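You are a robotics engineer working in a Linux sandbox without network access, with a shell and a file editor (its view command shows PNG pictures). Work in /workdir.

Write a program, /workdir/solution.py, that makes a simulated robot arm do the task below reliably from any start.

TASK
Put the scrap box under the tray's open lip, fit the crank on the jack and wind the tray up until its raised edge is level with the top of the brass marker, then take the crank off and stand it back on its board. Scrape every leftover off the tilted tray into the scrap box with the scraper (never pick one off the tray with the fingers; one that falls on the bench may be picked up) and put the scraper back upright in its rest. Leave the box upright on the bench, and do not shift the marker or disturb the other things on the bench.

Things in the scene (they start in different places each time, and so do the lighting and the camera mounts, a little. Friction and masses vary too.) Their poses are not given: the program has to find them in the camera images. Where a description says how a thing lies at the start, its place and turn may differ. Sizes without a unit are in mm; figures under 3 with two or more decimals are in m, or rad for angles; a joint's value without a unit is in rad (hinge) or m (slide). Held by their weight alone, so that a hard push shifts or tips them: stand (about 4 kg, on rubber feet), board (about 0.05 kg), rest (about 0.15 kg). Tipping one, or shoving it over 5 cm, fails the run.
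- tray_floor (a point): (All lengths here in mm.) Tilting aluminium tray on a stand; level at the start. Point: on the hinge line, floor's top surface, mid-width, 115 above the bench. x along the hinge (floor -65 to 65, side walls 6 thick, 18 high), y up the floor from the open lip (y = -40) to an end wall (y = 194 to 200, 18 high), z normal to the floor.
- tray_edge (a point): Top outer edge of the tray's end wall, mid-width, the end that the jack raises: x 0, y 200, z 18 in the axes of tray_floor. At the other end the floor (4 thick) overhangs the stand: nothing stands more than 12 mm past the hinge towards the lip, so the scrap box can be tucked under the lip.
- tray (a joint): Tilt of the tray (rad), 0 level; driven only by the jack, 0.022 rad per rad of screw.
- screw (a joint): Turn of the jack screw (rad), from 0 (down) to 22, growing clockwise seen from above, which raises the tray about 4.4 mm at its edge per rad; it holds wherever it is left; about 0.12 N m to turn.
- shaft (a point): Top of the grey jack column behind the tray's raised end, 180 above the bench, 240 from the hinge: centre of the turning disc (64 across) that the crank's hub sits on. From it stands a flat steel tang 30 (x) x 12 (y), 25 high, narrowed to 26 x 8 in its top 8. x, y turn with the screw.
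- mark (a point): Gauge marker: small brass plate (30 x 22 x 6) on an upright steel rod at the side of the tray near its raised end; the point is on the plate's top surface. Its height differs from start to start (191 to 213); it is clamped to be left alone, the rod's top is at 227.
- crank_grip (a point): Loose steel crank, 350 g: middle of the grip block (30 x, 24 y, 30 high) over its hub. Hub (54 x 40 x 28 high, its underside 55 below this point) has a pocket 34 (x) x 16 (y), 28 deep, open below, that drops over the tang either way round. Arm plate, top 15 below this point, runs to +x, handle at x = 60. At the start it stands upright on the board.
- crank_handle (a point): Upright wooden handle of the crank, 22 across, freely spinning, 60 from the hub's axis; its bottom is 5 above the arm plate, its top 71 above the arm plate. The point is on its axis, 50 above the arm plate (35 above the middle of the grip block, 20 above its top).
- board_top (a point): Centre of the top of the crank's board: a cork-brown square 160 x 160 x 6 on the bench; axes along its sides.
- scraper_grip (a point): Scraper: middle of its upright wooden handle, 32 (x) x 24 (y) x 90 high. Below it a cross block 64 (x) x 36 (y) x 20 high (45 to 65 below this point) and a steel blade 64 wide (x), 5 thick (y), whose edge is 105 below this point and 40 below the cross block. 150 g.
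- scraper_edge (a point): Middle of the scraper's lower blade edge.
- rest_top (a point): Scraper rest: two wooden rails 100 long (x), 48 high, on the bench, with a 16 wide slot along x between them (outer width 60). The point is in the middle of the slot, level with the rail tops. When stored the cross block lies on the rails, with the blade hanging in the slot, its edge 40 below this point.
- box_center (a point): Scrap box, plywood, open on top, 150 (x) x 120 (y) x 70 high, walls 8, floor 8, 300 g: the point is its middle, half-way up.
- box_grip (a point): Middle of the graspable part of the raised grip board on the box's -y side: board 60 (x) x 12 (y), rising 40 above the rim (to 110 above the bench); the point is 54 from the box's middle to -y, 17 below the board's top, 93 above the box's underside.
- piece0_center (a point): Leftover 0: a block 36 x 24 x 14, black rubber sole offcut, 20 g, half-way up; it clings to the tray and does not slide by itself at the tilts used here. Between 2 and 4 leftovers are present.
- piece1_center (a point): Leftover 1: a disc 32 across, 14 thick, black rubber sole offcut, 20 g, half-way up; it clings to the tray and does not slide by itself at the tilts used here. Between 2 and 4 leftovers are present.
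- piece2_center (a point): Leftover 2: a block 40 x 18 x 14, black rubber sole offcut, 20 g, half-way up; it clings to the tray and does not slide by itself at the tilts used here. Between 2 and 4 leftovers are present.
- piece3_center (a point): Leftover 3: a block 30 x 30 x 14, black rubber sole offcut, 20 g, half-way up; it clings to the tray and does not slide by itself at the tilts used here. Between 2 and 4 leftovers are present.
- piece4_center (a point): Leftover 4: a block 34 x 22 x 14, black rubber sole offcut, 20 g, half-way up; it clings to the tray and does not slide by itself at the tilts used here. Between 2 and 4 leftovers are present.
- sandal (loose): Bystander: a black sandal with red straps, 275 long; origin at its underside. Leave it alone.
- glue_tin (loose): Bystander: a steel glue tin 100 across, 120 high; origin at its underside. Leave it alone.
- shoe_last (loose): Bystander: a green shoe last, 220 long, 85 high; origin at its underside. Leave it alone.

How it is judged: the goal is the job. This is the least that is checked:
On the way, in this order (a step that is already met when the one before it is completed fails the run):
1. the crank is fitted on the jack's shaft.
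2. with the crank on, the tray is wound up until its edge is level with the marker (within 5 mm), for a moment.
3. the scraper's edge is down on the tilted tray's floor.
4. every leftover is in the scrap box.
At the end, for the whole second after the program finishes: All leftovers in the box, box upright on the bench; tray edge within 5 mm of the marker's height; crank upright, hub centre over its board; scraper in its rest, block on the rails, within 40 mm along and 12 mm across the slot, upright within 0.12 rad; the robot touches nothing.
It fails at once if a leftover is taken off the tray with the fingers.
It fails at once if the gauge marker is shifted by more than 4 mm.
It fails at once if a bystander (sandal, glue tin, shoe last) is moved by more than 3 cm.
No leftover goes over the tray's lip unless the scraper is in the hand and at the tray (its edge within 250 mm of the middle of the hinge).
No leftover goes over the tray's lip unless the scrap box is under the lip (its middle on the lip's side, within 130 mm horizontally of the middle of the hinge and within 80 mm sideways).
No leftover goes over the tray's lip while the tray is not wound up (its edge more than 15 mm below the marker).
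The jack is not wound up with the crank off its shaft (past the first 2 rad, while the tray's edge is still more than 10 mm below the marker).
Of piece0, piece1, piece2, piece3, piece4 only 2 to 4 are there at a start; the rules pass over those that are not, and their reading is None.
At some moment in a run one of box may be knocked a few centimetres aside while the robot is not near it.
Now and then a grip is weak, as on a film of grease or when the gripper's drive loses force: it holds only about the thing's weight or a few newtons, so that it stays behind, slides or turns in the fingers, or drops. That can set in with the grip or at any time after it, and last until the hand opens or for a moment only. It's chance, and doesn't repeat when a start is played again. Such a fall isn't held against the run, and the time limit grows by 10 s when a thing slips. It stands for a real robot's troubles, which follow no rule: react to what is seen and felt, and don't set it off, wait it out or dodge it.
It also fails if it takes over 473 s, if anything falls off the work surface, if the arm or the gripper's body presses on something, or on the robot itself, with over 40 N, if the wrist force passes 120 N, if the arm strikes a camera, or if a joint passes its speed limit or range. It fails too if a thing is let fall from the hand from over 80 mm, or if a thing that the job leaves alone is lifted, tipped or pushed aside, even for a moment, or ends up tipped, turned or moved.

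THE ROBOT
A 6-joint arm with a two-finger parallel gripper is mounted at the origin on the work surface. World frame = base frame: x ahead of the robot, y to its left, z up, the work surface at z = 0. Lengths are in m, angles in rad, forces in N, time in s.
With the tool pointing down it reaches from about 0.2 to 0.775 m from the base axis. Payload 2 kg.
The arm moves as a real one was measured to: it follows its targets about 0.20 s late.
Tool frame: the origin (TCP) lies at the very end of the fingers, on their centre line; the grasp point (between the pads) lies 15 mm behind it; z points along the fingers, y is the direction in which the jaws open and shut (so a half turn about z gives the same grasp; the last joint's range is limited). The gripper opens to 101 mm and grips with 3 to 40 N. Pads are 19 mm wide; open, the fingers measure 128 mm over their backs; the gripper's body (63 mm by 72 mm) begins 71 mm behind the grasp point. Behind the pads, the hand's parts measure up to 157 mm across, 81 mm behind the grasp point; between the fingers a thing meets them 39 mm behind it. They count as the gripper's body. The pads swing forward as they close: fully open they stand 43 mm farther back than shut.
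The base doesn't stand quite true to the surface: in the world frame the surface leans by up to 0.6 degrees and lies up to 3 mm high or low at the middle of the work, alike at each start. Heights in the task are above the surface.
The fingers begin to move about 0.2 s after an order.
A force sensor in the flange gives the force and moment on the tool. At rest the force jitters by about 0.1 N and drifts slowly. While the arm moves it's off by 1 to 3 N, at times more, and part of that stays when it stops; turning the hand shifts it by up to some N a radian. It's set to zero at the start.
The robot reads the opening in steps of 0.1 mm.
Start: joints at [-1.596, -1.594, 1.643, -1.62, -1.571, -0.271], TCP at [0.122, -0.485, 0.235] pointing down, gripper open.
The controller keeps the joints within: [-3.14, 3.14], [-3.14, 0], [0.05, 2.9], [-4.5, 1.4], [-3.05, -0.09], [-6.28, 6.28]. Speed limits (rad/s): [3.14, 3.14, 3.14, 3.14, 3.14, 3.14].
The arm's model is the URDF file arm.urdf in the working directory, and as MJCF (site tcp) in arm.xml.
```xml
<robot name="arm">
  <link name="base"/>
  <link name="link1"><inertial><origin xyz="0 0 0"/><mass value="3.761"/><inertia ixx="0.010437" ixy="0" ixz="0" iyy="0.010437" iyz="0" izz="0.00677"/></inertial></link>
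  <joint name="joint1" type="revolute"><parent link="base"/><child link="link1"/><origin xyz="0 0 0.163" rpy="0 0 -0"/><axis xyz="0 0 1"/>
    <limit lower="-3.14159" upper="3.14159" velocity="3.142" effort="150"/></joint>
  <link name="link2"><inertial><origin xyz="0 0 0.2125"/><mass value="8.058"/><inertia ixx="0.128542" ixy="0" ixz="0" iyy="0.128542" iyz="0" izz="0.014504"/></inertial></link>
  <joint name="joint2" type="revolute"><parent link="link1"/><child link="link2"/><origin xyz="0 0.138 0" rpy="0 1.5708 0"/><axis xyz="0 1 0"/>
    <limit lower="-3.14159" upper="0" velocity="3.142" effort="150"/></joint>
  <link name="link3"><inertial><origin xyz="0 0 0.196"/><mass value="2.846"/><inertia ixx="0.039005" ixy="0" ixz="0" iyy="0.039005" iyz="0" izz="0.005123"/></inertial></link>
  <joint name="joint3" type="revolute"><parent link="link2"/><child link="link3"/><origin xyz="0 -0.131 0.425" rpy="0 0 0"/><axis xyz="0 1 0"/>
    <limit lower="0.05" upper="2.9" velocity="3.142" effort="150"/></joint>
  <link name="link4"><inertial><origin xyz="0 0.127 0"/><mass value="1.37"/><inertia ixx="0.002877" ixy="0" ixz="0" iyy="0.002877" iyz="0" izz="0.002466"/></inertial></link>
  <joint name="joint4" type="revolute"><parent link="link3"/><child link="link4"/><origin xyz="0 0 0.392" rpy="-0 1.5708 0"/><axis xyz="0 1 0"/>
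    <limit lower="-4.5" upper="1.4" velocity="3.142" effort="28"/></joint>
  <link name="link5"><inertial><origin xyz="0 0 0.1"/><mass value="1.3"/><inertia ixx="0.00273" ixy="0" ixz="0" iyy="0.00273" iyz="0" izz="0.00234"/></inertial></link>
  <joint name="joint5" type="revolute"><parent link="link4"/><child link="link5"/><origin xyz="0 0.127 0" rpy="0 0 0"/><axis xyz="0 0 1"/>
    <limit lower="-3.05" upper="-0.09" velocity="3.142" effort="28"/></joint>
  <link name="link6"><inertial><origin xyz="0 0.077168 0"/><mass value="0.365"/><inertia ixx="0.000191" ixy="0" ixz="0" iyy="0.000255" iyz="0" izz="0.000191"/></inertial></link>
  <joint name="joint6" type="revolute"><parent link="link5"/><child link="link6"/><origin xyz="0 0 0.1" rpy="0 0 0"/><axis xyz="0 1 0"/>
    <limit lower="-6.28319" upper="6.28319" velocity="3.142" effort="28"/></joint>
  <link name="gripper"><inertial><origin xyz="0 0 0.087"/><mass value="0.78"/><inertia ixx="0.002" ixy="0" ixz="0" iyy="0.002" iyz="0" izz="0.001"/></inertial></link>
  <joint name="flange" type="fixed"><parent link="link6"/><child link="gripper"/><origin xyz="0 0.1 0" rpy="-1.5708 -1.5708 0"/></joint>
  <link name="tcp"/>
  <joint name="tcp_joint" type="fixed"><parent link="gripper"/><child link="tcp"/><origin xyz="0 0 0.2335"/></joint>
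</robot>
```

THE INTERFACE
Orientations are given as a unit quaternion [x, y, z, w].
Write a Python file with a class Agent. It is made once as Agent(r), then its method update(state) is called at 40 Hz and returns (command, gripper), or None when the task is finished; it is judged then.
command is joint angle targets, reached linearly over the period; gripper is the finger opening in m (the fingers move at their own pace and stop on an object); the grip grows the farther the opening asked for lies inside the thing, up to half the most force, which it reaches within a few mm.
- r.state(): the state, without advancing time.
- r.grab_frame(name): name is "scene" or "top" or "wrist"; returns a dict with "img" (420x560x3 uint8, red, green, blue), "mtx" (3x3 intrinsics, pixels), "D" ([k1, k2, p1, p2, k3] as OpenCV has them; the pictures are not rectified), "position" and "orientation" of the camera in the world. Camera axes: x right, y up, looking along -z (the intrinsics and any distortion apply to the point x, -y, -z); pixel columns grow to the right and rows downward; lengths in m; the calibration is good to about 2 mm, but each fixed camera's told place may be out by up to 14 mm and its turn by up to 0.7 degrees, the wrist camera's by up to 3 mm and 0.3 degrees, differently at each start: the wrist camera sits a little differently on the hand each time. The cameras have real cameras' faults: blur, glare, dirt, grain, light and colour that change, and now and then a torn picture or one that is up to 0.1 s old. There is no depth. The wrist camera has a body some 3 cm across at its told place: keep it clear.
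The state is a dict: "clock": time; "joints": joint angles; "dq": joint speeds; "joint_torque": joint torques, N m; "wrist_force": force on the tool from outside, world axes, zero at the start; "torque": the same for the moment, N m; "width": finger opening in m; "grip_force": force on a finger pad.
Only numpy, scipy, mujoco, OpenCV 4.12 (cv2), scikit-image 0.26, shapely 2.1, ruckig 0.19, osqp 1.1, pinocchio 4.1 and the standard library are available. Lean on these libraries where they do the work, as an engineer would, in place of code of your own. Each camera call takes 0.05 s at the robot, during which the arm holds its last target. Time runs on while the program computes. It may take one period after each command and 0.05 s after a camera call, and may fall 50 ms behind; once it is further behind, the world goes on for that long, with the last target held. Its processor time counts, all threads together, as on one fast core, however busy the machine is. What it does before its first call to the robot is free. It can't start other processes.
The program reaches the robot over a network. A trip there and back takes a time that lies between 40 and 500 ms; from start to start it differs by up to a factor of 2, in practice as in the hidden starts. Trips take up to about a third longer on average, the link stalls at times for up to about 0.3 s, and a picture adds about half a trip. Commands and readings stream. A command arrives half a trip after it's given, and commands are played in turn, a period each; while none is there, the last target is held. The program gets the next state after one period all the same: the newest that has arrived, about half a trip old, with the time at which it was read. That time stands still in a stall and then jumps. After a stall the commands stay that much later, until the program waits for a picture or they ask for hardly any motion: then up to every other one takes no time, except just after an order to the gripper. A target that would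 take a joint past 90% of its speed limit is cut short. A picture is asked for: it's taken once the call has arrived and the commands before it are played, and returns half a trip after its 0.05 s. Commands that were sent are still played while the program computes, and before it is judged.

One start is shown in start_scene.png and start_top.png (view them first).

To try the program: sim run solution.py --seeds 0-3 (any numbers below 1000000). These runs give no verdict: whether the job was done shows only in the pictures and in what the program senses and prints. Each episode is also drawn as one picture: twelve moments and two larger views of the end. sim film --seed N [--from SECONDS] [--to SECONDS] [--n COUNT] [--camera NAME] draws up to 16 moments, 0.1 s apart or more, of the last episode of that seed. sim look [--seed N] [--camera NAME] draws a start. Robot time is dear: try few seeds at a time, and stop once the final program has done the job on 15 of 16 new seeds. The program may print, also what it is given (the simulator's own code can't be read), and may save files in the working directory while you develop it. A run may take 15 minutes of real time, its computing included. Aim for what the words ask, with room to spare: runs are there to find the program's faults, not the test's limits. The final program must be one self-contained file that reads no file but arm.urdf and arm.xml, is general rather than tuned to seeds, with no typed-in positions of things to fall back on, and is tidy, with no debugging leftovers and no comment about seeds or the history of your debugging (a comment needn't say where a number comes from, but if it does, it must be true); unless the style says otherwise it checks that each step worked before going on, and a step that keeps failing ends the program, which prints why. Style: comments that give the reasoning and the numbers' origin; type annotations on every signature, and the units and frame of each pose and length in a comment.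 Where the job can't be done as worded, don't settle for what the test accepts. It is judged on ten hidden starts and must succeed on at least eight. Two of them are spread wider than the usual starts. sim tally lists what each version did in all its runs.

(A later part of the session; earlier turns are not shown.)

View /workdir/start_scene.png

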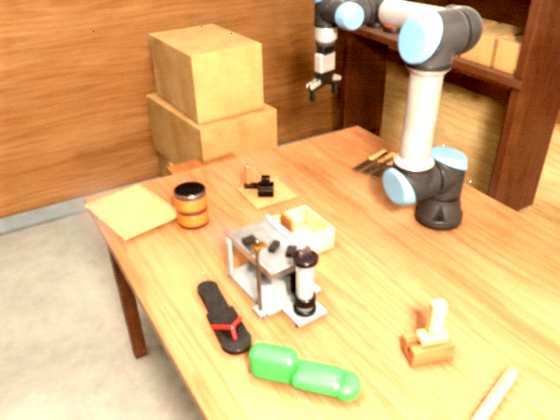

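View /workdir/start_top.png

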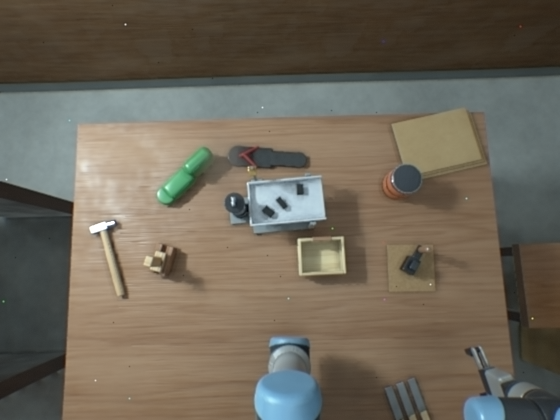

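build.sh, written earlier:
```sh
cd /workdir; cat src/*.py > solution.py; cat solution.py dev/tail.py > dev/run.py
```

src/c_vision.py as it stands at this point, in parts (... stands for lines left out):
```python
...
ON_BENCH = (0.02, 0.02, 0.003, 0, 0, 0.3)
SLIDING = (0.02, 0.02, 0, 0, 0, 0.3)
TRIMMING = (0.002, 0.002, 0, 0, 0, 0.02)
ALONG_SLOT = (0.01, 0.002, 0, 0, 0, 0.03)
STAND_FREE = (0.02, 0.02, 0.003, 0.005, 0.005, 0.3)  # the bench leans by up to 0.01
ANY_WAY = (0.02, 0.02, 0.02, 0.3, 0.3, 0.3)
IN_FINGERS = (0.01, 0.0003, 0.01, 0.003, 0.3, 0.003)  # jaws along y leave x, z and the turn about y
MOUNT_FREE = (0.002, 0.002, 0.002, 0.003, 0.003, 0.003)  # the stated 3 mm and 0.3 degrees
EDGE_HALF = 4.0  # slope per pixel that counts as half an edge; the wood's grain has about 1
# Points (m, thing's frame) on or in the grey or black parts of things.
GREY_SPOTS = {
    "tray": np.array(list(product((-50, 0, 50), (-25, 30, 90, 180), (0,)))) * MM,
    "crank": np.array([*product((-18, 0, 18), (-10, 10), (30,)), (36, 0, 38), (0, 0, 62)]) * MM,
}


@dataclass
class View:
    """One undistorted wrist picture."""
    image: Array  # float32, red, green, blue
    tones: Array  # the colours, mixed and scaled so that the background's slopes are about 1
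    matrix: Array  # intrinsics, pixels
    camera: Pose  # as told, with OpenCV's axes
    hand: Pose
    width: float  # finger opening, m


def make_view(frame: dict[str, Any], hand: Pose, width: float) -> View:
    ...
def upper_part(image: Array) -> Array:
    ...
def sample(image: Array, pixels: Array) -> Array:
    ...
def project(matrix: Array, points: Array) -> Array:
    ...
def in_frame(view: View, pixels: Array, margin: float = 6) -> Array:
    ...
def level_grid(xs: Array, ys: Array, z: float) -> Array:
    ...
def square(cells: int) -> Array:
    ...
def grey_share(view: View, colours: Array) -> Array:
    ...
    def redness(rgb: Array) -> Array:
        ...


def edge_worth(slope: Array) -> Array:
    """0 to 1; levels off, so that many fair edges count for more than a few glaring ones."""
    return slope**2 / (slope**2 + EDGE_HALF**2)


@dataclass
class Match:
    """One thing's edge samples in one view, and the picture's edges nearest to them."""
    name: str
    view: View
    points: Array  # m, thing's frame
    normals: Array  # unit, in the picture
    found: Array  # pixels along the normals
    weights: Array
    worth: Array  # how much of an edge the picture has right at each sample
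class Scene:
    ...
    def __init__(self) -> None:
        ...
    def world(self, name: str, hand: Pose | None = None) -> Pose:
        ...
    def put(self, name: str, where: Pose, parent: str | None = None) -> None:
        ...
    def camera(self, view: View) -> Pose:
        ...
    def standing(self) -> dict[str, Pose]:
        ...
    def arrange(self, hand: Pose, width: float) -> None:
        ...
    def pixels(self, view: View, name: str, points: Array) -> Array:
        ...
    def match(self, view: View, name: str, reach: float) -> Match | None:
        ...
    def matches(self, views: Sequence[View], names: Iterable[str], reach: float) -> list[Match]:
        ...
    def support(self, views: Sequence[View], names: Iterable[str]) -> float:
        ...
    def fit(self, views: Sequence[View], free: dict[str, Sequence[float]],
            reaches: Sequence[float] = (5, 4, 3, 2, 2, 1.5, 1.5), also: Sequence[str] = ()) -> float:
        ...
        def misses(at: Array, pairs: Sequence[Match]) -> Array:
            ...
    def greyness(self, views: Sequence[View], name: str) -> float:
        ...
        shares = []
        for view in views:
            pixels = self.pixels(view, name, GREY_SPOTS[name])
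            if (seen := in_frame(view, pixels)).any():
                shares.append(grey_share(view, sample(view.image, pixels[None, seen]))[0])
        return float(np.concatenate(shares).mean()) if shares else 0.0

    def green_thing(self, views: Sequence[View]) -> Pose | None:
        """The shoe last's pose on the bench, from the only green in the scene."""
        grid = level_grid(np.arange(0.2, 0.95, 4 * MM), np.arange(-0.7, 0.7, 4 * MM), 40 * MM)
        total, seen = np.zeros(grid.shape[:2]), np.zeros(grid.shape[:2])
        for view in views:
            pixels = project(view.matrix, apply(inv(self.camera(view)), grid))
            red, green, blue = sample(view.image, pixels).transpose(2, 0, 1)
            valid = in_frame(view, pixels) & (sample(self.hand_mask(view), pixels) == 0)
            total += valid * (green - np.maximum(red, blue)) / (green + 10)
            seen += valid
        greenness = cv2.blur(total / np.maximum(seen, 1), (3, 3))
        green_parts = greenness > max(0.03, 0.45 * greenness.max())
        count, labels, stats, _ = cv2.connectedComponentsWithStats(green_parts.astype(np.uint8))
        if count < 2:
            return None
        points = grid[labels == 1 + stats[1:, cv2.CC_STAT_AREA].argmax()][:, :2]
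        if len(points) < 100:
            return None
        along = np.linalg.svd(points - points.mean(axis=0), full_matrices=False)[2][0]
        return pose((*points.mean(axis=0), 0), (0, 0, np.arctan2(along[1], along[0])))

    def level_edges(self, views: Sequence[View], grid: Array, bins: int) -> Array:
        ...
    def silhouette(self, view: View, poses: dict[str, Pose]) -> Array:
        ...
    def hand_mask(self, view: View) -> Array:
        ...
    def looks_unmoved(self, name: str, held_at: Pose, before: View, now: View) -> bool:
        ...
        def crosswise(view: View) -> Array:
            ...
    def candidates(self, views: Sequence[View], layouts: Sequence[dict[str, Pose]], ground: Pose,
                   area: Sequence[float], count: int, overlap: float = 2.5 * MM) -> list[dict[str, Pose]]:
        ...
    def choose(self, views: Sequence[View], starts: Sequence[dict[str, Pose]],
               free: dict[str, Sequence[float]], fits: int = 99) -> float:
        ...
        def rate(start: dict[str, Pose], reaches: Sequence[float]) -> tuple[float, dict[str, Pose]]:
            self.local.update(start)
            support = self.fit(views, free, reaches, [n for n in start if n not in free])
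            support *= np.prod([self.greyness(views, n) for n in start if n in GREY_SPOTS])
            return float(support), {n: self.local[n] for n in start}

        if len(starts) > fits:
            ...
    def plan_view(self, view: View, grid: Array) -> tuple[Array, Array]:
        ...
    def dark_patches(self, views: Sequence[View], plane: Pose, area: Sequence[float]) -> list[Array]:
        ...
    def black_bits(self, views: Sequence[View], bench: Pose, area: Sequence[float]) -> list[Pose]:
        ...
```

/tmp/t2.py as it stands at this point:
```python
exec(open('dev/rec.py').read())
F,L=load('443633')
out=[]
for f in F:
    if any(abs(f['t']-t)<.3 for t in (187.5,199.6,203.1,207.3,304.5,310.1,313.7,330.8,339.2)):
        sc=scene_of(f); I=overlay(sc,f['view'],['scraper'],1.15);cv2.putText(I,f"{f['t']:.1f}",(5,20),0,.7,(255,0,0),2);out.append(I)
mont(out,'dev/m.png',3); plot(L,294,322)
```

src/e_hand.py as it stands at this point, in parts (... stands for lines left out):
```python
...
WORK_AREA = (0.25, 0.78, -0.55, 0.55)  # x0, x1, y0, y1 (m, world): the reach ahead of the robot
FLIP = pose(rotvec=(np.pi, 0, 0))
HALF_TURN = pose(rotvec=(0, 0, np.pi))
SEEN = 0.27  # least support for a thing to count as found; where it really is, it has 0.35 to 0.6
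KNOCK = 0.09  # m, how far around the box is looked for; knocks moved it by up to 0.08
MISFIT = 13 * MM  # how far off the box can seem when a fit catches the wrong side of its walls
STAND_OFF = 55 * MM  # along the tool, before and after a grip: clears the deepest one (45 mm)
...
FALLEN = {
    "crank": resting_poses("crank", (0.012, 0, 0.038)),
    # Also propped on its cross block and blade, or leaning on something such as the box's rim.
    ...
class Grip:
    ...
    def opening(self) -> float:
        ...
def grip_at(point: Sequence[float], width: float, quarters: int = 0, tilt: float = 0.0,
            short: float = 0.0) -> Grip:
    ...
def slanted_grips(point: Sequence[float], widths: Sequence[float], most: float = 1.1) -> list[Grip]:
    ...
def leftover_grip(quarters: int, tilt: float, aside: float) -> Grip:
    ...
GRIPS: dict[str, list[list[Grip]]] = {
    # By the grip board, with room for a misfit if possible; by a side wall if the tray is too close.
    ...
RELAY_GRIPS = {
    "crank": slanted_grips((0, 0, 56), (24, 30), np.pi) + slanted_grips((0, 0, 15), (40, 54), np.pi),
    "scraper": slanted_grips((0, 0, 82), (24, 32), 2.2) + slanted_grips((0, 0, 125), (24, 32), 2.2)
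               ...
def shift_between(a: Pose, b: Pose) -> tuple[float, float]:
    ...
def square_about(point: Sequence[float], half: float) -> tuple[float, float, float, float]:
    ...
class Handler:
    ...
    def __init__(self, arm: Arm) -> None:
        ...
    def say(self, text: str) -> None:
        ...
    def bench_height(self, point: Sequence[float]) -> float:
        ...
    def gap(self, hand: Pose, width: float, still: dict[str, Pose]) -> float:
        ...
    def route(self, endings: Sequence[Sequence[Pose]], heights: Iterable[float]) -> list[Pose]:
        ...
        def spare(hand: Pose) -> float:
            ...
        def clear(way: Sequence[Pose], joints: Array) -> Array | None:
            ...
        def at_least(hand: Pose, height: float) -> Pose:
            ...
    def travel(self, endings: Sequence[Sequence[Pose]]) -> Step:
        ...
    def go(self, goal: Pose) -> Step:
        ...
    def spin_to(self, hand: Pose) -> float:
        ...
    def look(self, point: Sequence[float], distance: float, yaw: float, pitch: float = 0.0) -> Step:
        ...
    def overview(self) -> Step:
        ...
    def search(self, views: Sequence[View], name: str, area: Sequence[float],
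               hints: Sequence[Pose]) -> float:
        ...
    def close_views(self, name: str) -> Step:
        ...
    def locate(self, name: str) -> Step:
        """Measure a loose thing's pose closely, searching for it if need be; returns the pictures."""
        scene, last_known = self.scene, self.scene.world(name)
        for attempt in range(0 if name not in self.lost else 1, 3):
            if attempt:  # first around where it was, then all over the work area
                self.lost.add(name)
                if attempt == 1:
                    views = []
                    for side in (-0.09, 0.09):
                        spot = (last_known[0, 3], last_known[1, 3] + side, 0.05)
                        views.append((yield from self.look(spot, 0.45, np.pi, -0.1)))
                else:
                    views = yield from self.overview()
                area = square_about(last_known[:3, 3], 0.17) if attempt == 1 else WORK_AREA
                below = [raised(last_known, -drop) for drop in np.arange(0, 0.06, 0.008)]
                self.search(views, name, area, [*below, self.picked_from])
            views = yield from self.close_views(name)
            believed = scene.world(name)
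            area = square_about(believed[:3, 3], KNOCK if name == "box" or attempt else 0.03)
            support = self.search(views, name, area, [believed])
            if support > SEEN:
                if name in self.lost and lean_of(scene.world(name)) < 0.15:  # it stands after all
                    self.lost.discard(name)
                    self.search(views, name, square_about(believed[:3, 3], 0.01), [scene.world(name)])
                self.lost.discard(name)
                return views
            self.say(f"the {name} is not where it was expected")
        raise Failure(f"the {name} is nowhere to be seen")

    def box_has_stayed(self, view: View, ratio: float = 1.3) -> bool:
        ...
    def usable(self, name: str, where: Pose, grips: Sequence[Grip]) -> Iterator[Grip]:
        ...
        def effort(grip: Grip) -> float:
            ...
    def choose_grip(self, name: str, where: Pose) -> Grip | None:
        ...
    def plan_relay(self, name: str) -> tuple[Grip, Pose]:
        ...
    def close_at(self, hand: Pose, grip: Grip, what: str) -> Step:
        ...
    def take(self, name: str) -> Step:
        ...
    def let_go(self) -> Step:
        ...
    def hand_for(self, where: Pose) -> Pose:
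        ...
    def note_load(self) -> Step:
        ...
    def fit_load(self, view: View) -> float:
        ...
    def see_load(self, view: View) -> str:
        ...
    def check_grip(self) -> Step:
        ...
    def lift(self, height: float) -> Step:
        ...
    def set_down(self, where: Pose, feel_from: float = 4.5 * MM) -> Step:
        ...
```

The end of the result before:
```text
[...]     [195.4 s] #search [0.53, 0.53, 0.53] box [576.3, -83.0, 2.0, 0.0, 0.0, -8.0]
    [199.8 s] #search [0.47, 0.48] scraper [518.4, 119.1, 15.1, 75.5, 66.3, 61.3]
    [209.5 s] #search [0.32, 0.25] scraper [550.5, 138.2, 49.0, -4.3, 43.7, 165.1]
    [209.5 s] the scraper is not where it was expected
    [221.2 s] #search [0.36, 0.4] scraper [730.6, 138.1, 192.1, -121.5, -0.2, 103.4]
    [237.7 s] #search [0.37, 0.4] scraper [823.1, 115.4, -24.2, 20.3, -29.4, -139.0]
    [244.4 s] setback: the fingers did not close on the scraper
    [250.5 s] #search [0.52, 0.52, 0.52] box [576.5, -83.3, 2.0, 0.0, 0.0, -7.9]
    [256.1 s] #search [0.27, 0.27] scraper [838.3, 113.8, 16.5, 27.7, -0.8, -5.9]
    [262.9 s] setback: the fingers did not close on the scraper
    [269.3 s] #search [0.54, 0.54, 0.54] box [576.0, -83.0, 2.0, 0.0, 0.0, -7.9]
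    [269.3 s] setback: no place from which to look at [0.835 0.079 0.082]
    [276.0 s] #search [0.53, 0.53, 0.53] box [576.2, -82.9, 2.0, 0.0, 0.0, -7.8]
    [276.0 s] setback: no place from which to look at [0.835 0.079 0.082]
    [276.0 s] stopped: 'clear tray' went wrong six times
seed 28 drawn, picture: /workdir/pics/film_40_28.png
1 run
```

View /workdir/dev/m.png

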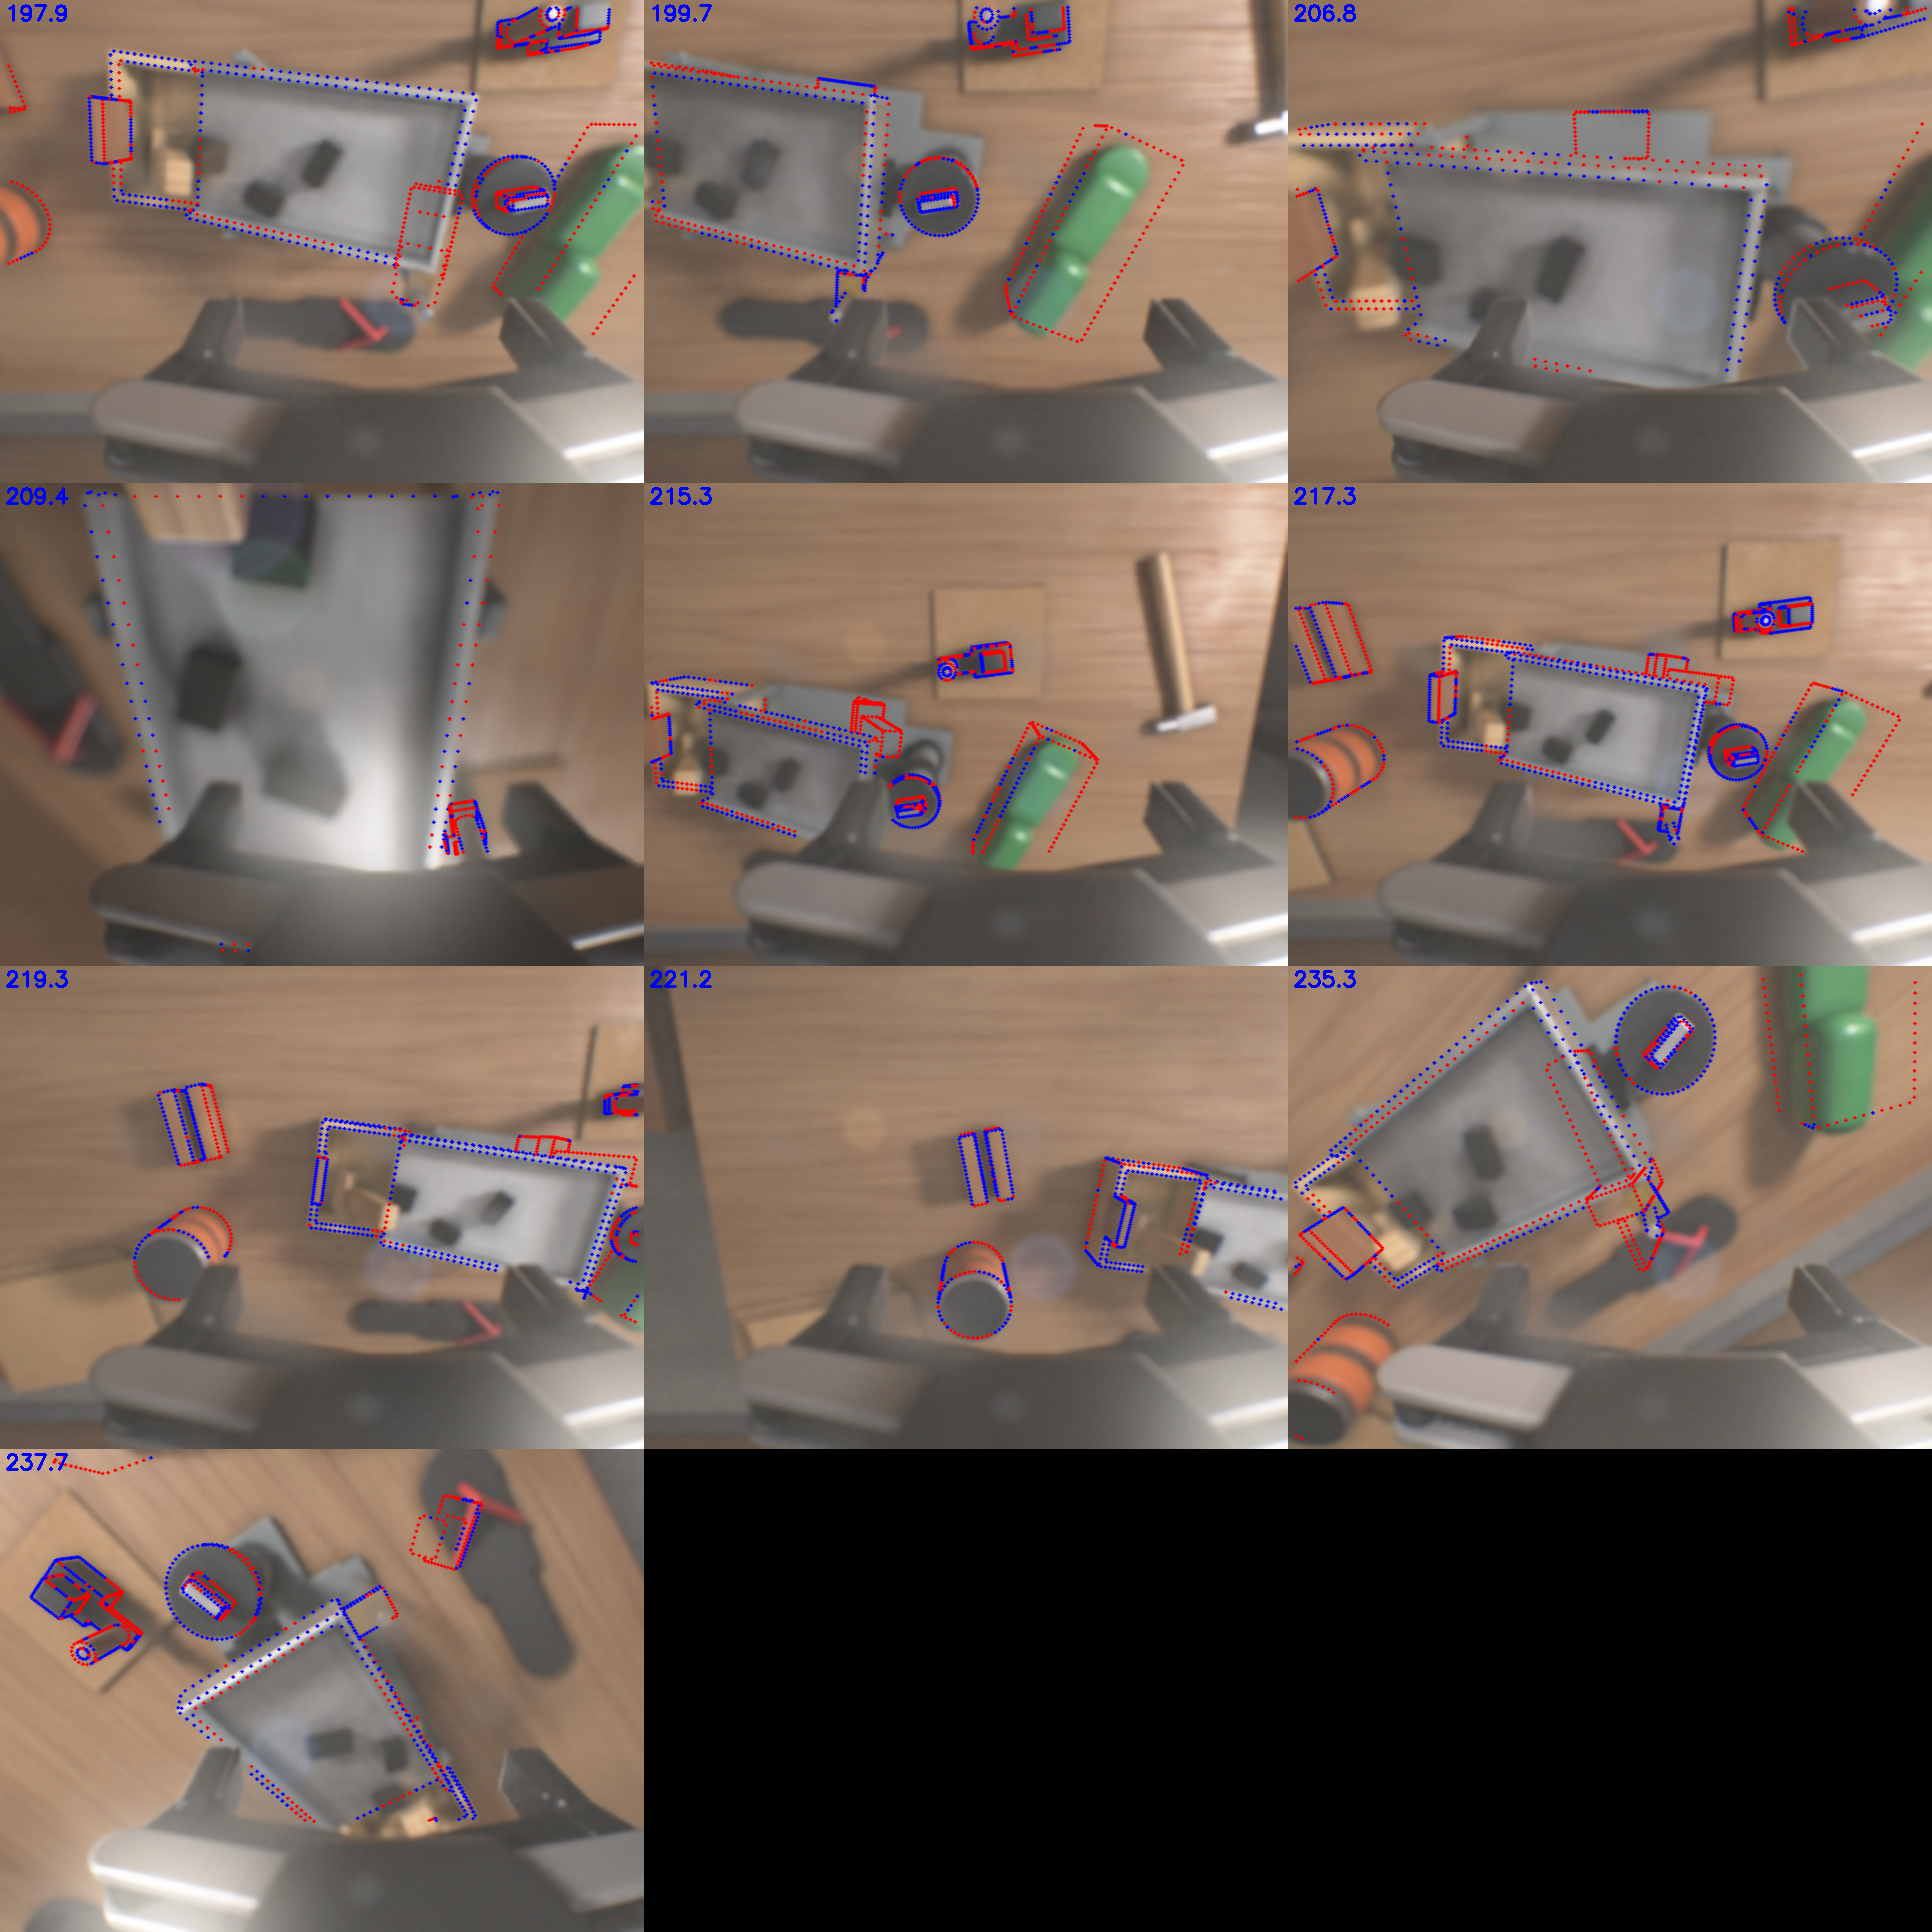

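```bash
cd /workdir && python - <<'E'
p='src/c_vision.py'; s=open(p).read()
s=s.replace('''    def green_thing(''','''    def bareness(self, views: Sequence[View], name: str) -> float:
        """1 if most of a thing's wooden parts are in plain sight and not grey there, 0 if none are."""
        where, shares = self.local.pop(name), []  # taken out, so that it does not hide its own inside
        for view in views:
            colours, seen = self.plan_view(view, apply(where, WOOD_SPOTS[name][None]))
            shares.append(np.mean(seen & (grey_share(view, colours) < 0.85)))
        self.local[name] = where
        return float(min(1.0, np.mean(shares) / 0.6))

    def green_thing(''')
s=s.replace('''}


@dataclass
class View''','''}
# Likewise in their wooden parts.
WOOD_SPOTS = {"scraper": np.array([(-22, 0, 50), (22, 0, 50), *((0, 0, z) for z in range(55, 145, 12))]) * MM}


@dataclass
class View''')
s=s.replace('''for n in start if n in GREY_SPOTS])
''','''for n in start if n in GREY_SPOTS])
            # A thing that may lie anyhow would otherwise be "found" along the edges of others.
            support *= np.prod([self.bareness(views, n) for n in WOOD_SPOTS if free.get(n) is ANY_WAY])
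''')
open(p,'w').write(s)
E
sh dev/build.sh
cat > /tmp/t5.py <<'E'
exec(open('dev/rec.py').read())
out=[]
for k,t0,t1,area in (('66ecc0',197,200,None),('66ecc0',215,222,WORK_AREA),('443633',327,331,None),('443633',336,340,None),('a09388',307,311,None)):
    F,L=load(k); fs=[f for f in F if t0<f['t']<t1]
    h=Job.__new__(Job); h.gripped={'box'}; h.lost={'scraper'}; h.scene=scene_of(fs[0]); h.held=None
    arm=Arm.__new__(Arm); arm.model=mujoco.MjModel.from_xml_path('arm.xml'); arm.data=mujoco.MjData(arm.model); r=L[np.abs(L[:,0]-t1).argmin()]; arm.joints=r[15:21]; arm.hand=arm.forward(arm.joints); arm.held_width=None; arm.opening=.1; h.arm=arm
    last=h.scene.world('scraper'); V=[f['view'] for f in fs]; t=time.time()
    s=h.search(V,'scraper',area or square_about(last[:3,3],.17),[last]); w=h.scene.world('scraper')
    g=h.choose_grip('scraper',w)
    print(k,len(fs),round(s,2),np.round(w[:3,3]*1e3),round(lean_of(w),2),round(time.time()-t,1),g is not None, any(h.usable('scraper',w,RELAY_GRIPS['scraper'])))
    out+=[overlay(h.scene,v,['scraper'],1.15) for v in V[-2:][:2 if len(V)==2 else 1]]
mont(out,'dev/m.png',3)
E
python /tmp/t5.py
```

View /workdir/dev/m.png

```text
66ecc0 2 0.26 [498. 285.   2.] 1.17 6.2 False True
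66ecc0 4 0.34 [453. 280.  61.] 1.87 15.7 False True
443633 2 0.52 [ 688. -189.   23.] 1.14 4.2 False False
443633 2 0.4 [ 701. -196.   44.] 1.56 4.2 False False
a09388 2 0.56 [451. 169.   6.] 1.18 3.3 True True
```

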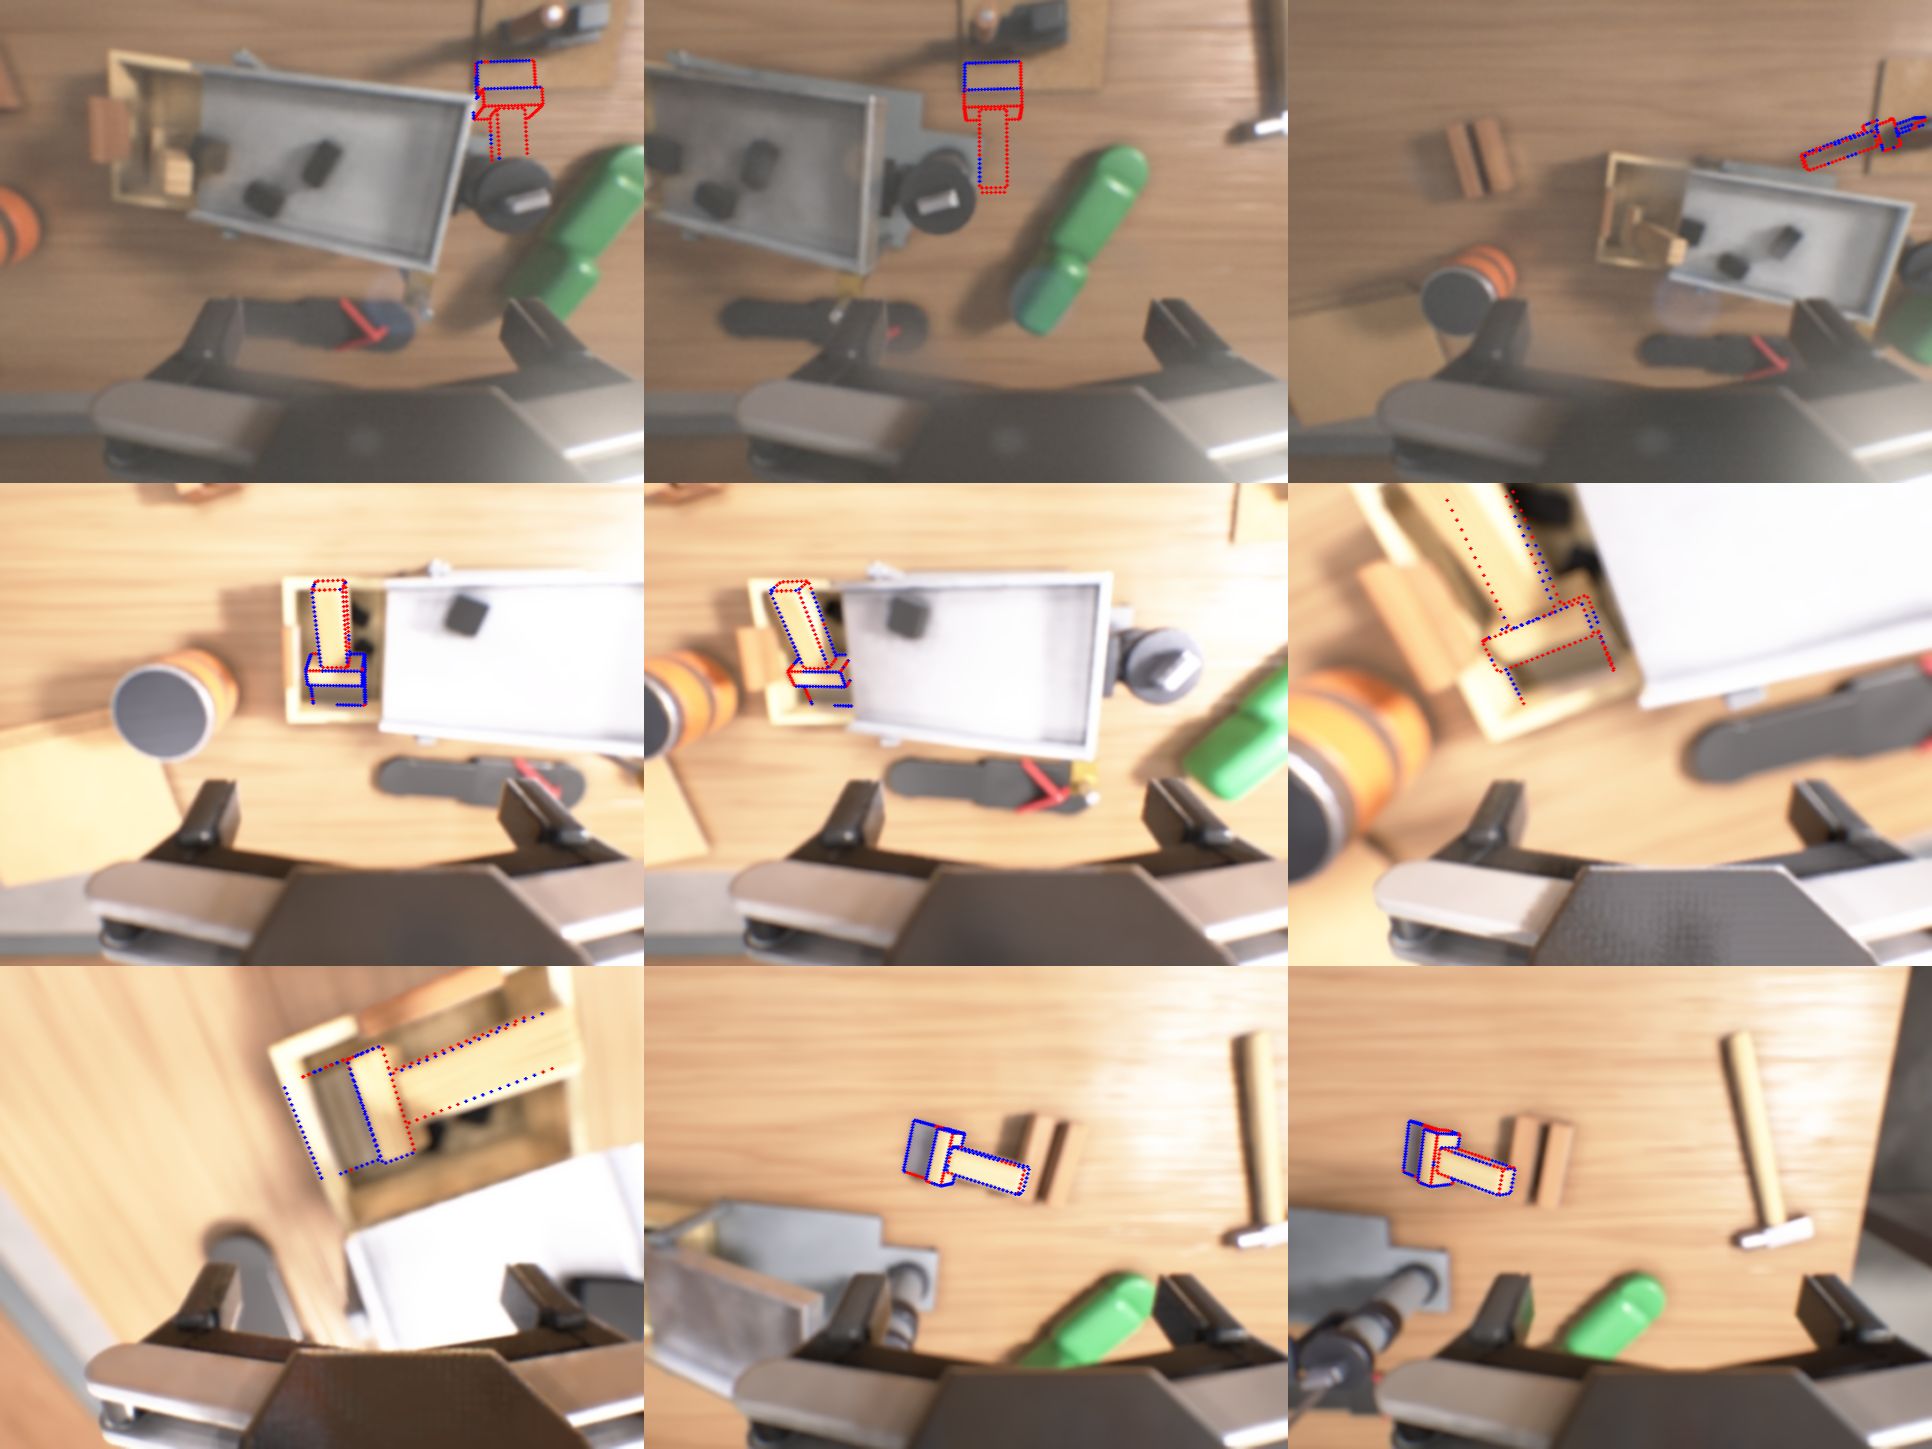

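```bash
cd /workdir && python - <<'E'
p='src/e_hand.py'; s=open(p).read()
s=s.replace('''            if support > SEEN:
                if name in self.lost''','''            # With all of a dropped tool's freedoms, chance fits reach 0.34 and true ones 0.4 or more.
            if support > (0.36 if name in self.lost and name != "box" else SEEN):
                if name in self.lost''')
open(p,'w').write(s)
E
sh dev/build.sh
cat > dev/fake.py <<'E'

_sl = Job.see_load
_n = [0]
def _fake(s, v):
    if s.held == 'scraper' and s.blade_felt and _n[0] < 3 and (_n[0] or s.blade()[2] > .015):
        _n[0] += 1
        if _n[0] == 3: return 'firm'
        s.scene.local['scraper'] = s.scene.local['scraper'] @ pose((0, 0, -.02)); return 'slipped'
    return _sl(s, v)
Job.see_load = _fake
E
(cat dev/run.py; echo; echo 'BOX_PLACE = pose((48 * MM, -78 * MM, 0))') > dev/stray.py; cat dev/run.py dev/fake.py > dev/weak_a.py
(sim run dev/stray.py --seeds 25 > dev/log_stray.txt 2>&1 & sim run dev/weak_a.py --seeds 24 > dev/log_24.txt 2>&1 & for s in 29 30; do sim run dev/run.py --seeds $s > dev/log_$s.txt 2>&1 & done; wait); grep -v "#" dev/log_stray.txt dev/log_{24,29,30}.txt -h;  sim tally | tail -4
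```

```text
seed 25: ran (272.0 s, 24.94 s of it while the program computed)
  peaks (forces smoothed over 0.04 s; joint_speed as a share of its limit): {'wrist_N': 22.59, 'joint_speed': 0.6}
  printed:
    REC dev/rec/4935af.pkl
    [ 10.5 s] survey: done
    [ 31.4 s] the marker is 191.4 mm high
    [ 31.4 s] measure stand: done
    [ 65.8 s] place box: done
    [ 79.9 s] setback: the crank has slipped in the fingers
    [136.3 s] the tray's edge is -0.7 mm from the marker's height
    [136.3 s] raise tray: done
    [166.1 s] stow crank: done
    [262.5 s] the tray's edge is -1.0 mm from the marker's height
    [262.5 s] clear tray: done
    [270.2 s] a leftover lies on the bench
    [270.2 s] stopped: the leftover lies where the fingers cannot get at it
seed 25 drawn, picture: /workdir/pics/film_45_25.png
1 run
seed 24: ran (297.91 s, 18.62 s of it while the program computed)
  peaks (forces smoothed over 0.04 s; joint_speed as a share of its limit): {'wrist_N': 26.93, 'joint_speed': 0.59}
  printed:
    REC dev/rec/cd0ec6.pkl
    [ 10.2 s] survey: done
    [ 27.8 s] the marker is 202.6 mm high
    [ 27.8 s] measure stand: done
    [ 80.7 s] place box: done
    [136.8 s] the tray's edge is +1.9 mm from the marker's height
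    [136.8 s] raise tray: done
    [166.1 s] stow crank: done
    [209.2 s] setback: the scraper has slipped in the fingers
    [291.3 s] the tray's edge is +1.3 mm from the marker's height
    [291.3 s] clear tray: done
    [296.2 s] gather strays: done
seed 24 drawn, picture: /workdir/pics/film_43_24.png
1 run
seed 29: ran (241.1 s, 19.86 s of it while the program computed)
  peaks (forces smoothed over 0.04 s; joint_speed as a share of its limit): {'wrist_N': 29.32, 'joint_speed': 0.59}
  printed:
    REC dev/rec/f35de5.pkl
    [ 10.1 s] survey: done
    [ 26.6 s] the marker is 193.8 mm high
    [ 26.6 s] measure stand: done
    [ 63.2 s] place box: done
    [116.2 s] the tray's edge is -0.1 mm from the marker's height
    [116.2 s] raise tray: done
    [145.5 s] stow crank: done
    [234.4 s] the tray's edge is -2.1 mm from the marker's height
    [234.4 s] clear tray: done
    [239.4 s] gather strays: done
seed 29 drawn, picture: /workdir/pics/film_46_29.png
1 run
seed 30: ran (234.36 s, 17.99 s of it while the program computed)
  peaks (forces smoothed over 0.04 s; joint_speed as a share of its limit): {'wrist_N': 16.32, 'joint_speed': 0.6}
  printed:
    REC dev/rec/5030b2.pkl
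    [ 10.0 s] survey: done
    [ 29.3 s] the marker is 209.0 mm high
    [ 29.3 s] measure stand: done
    [ 57.0 s] place box: done
    [111.8 s] the tray's edge is -0.7 mm from the marker's height
    [111.8 s] raise tray: done
    [139.7 s] stow crank: done
    [227.9 s] the tray's edge is -2.5 mm from the marker's height
    [227.9 s] clear tray: done
    [232.6 s] gather strays: done
seed 30 drawn, picture: /workdir/pics/film_44_30.png
1 run
version 24, dev/run.py: 2 runs, on seeds 29-30; peak wrist force 29 N, highest fall 56 mm, largest shift of a thing to be left alone 0 mm
version 25, dev/stray.py: 1 runs, on seeds 25; peak wrist force 23 N, highest fall 56 mm, largest shift of a thing to be left alone 0 mm
version 26, dev/weak_a.py: 1 runs, on seeds 24; peak wrist force 27 N, highest fall 53 mm, largest shift of a thing to be left alone 0 mm
The program as it stands hasn't run.
```

View /workdir/pics/film_45_25.png

```bash
cd /workdir && cat > /tmp/t6.py <<'E'
exec(open('dev/rec.py').read())
for k in ('4935af','5b4d8c'):
    F,L=load(k); f=F[-1]
    h=Job.__new__(Job); h.gripped={'box'}; h.lost=set(); h.scene=scene_of(f['after']); h.held=None
    arm=Arm.__new__(Arm); arm.model=mujoco.MjModel.from_xml_path('arm.xml'); arm.data=mujoco.MjData(arm.model); r=L[-1]; arm.joints=r[15:21]; arm.hand=arm.forward(arm.joints); arm.held_width=None; arm.opening=.1; h.arm=arm
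    w=h.scene.world('leftover'); st=h.scene.world('stand')
    print(k,np.round((inv(st)@w)[:3,3]*1e3),np.round((inv(h.scene.world('box'))@w)[:3,3]*1e3),yaw_of(inv(st)@w),h.choose_grip('leftover',w) is not None)
    others={n:a for n,a in h.scene.standing().items() if n!='leftover'}
    for gs in GRIPS['leftover']:
        print([ (round(h.gap(w@g.hand,g.opening,others)*1e3),round(h.gap(w@g.hand,g.width,others)*1e3),arm.reaches(w@g.hand)) for g in gs])
E
python /tmp/t6.py
```

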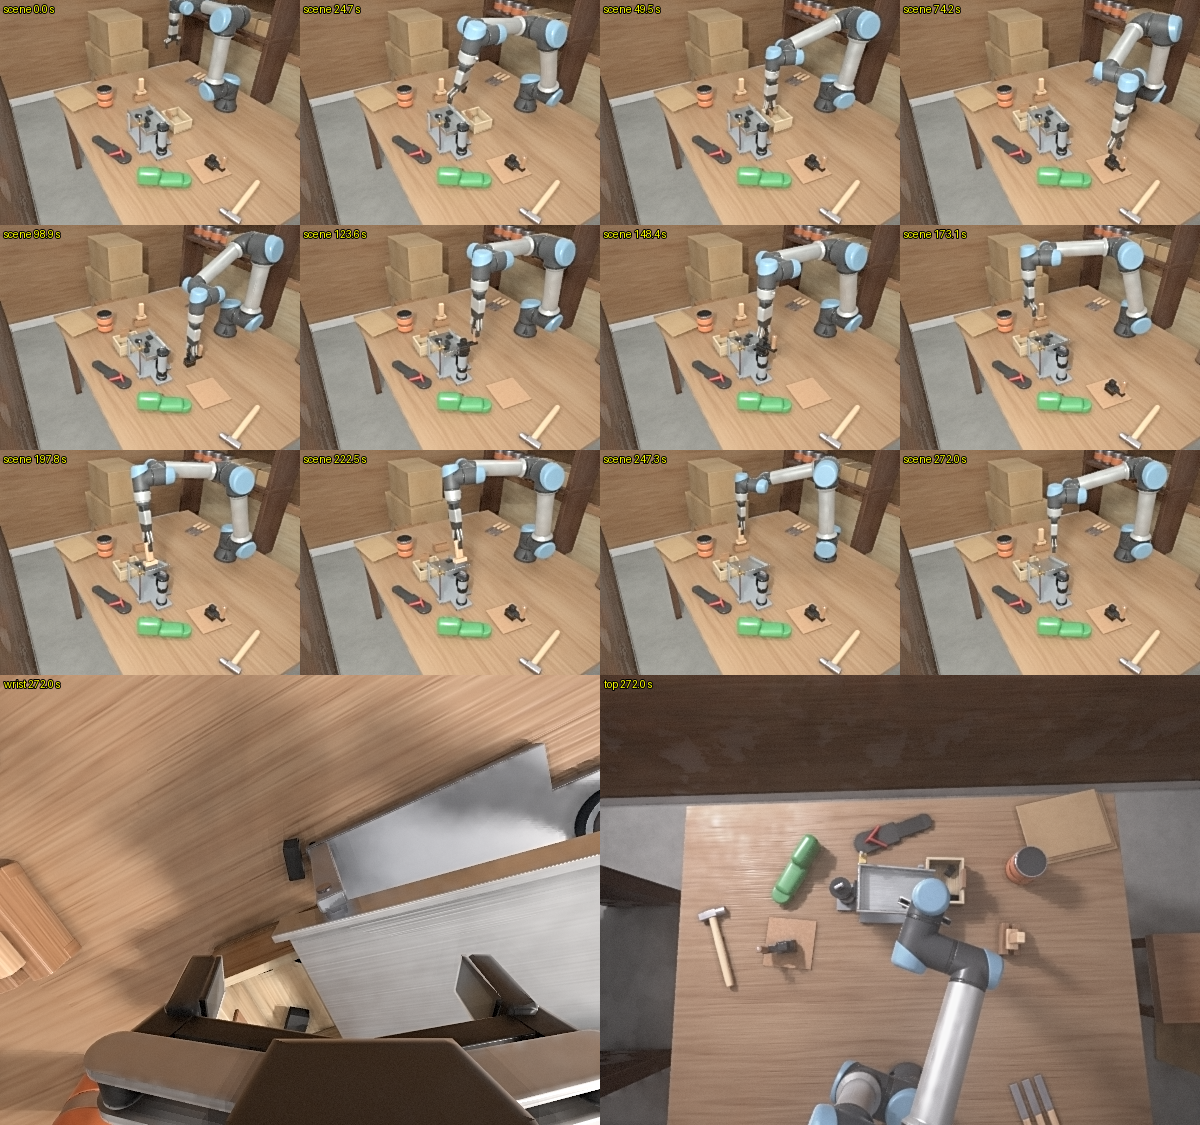

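```text
4935af [-79. -21.   0.] [-127.   56.    0.] 3.141592653589793 False
[(-26, -26, True), (-28, -28, True), (-26, -26, True), (-28, -28, True)]
[(-31, -31, True), (-26, -26, True), (-31, -31, True), (-28, -28, True), (-26, -26, True), (-31, -31, True), (-28, -28, True), (-31, -31, True)]
[(-19, -19, True), (-3, -5, True), (-28, -28, True), (-8, -8, True), (-3, -6, True), (-19, -19, True), (-8, -8, True), (-28, -28, True)]
5b4d8c [  64. -182.   -0.] [ 111. -105.   -0.] 1.815774706451158 False
[(-25, -19, True), (-17, -17, True), (-25, -20, True), (-16, -16, True)]
[(-33, -24, True), (-16, -16, True), (-25, -25, True), (-8, -8, True), (-16, -16, True), (-33, -24, True), (-8, -8, True), (-21, -21, True)]
[(-42, -28, True), (-13, -6, True), (-45, -45, True), (-5, 2, True), (-13, -6, True), (-42, -28, True), (-5, 1, True), (-38, -38, True)]
```

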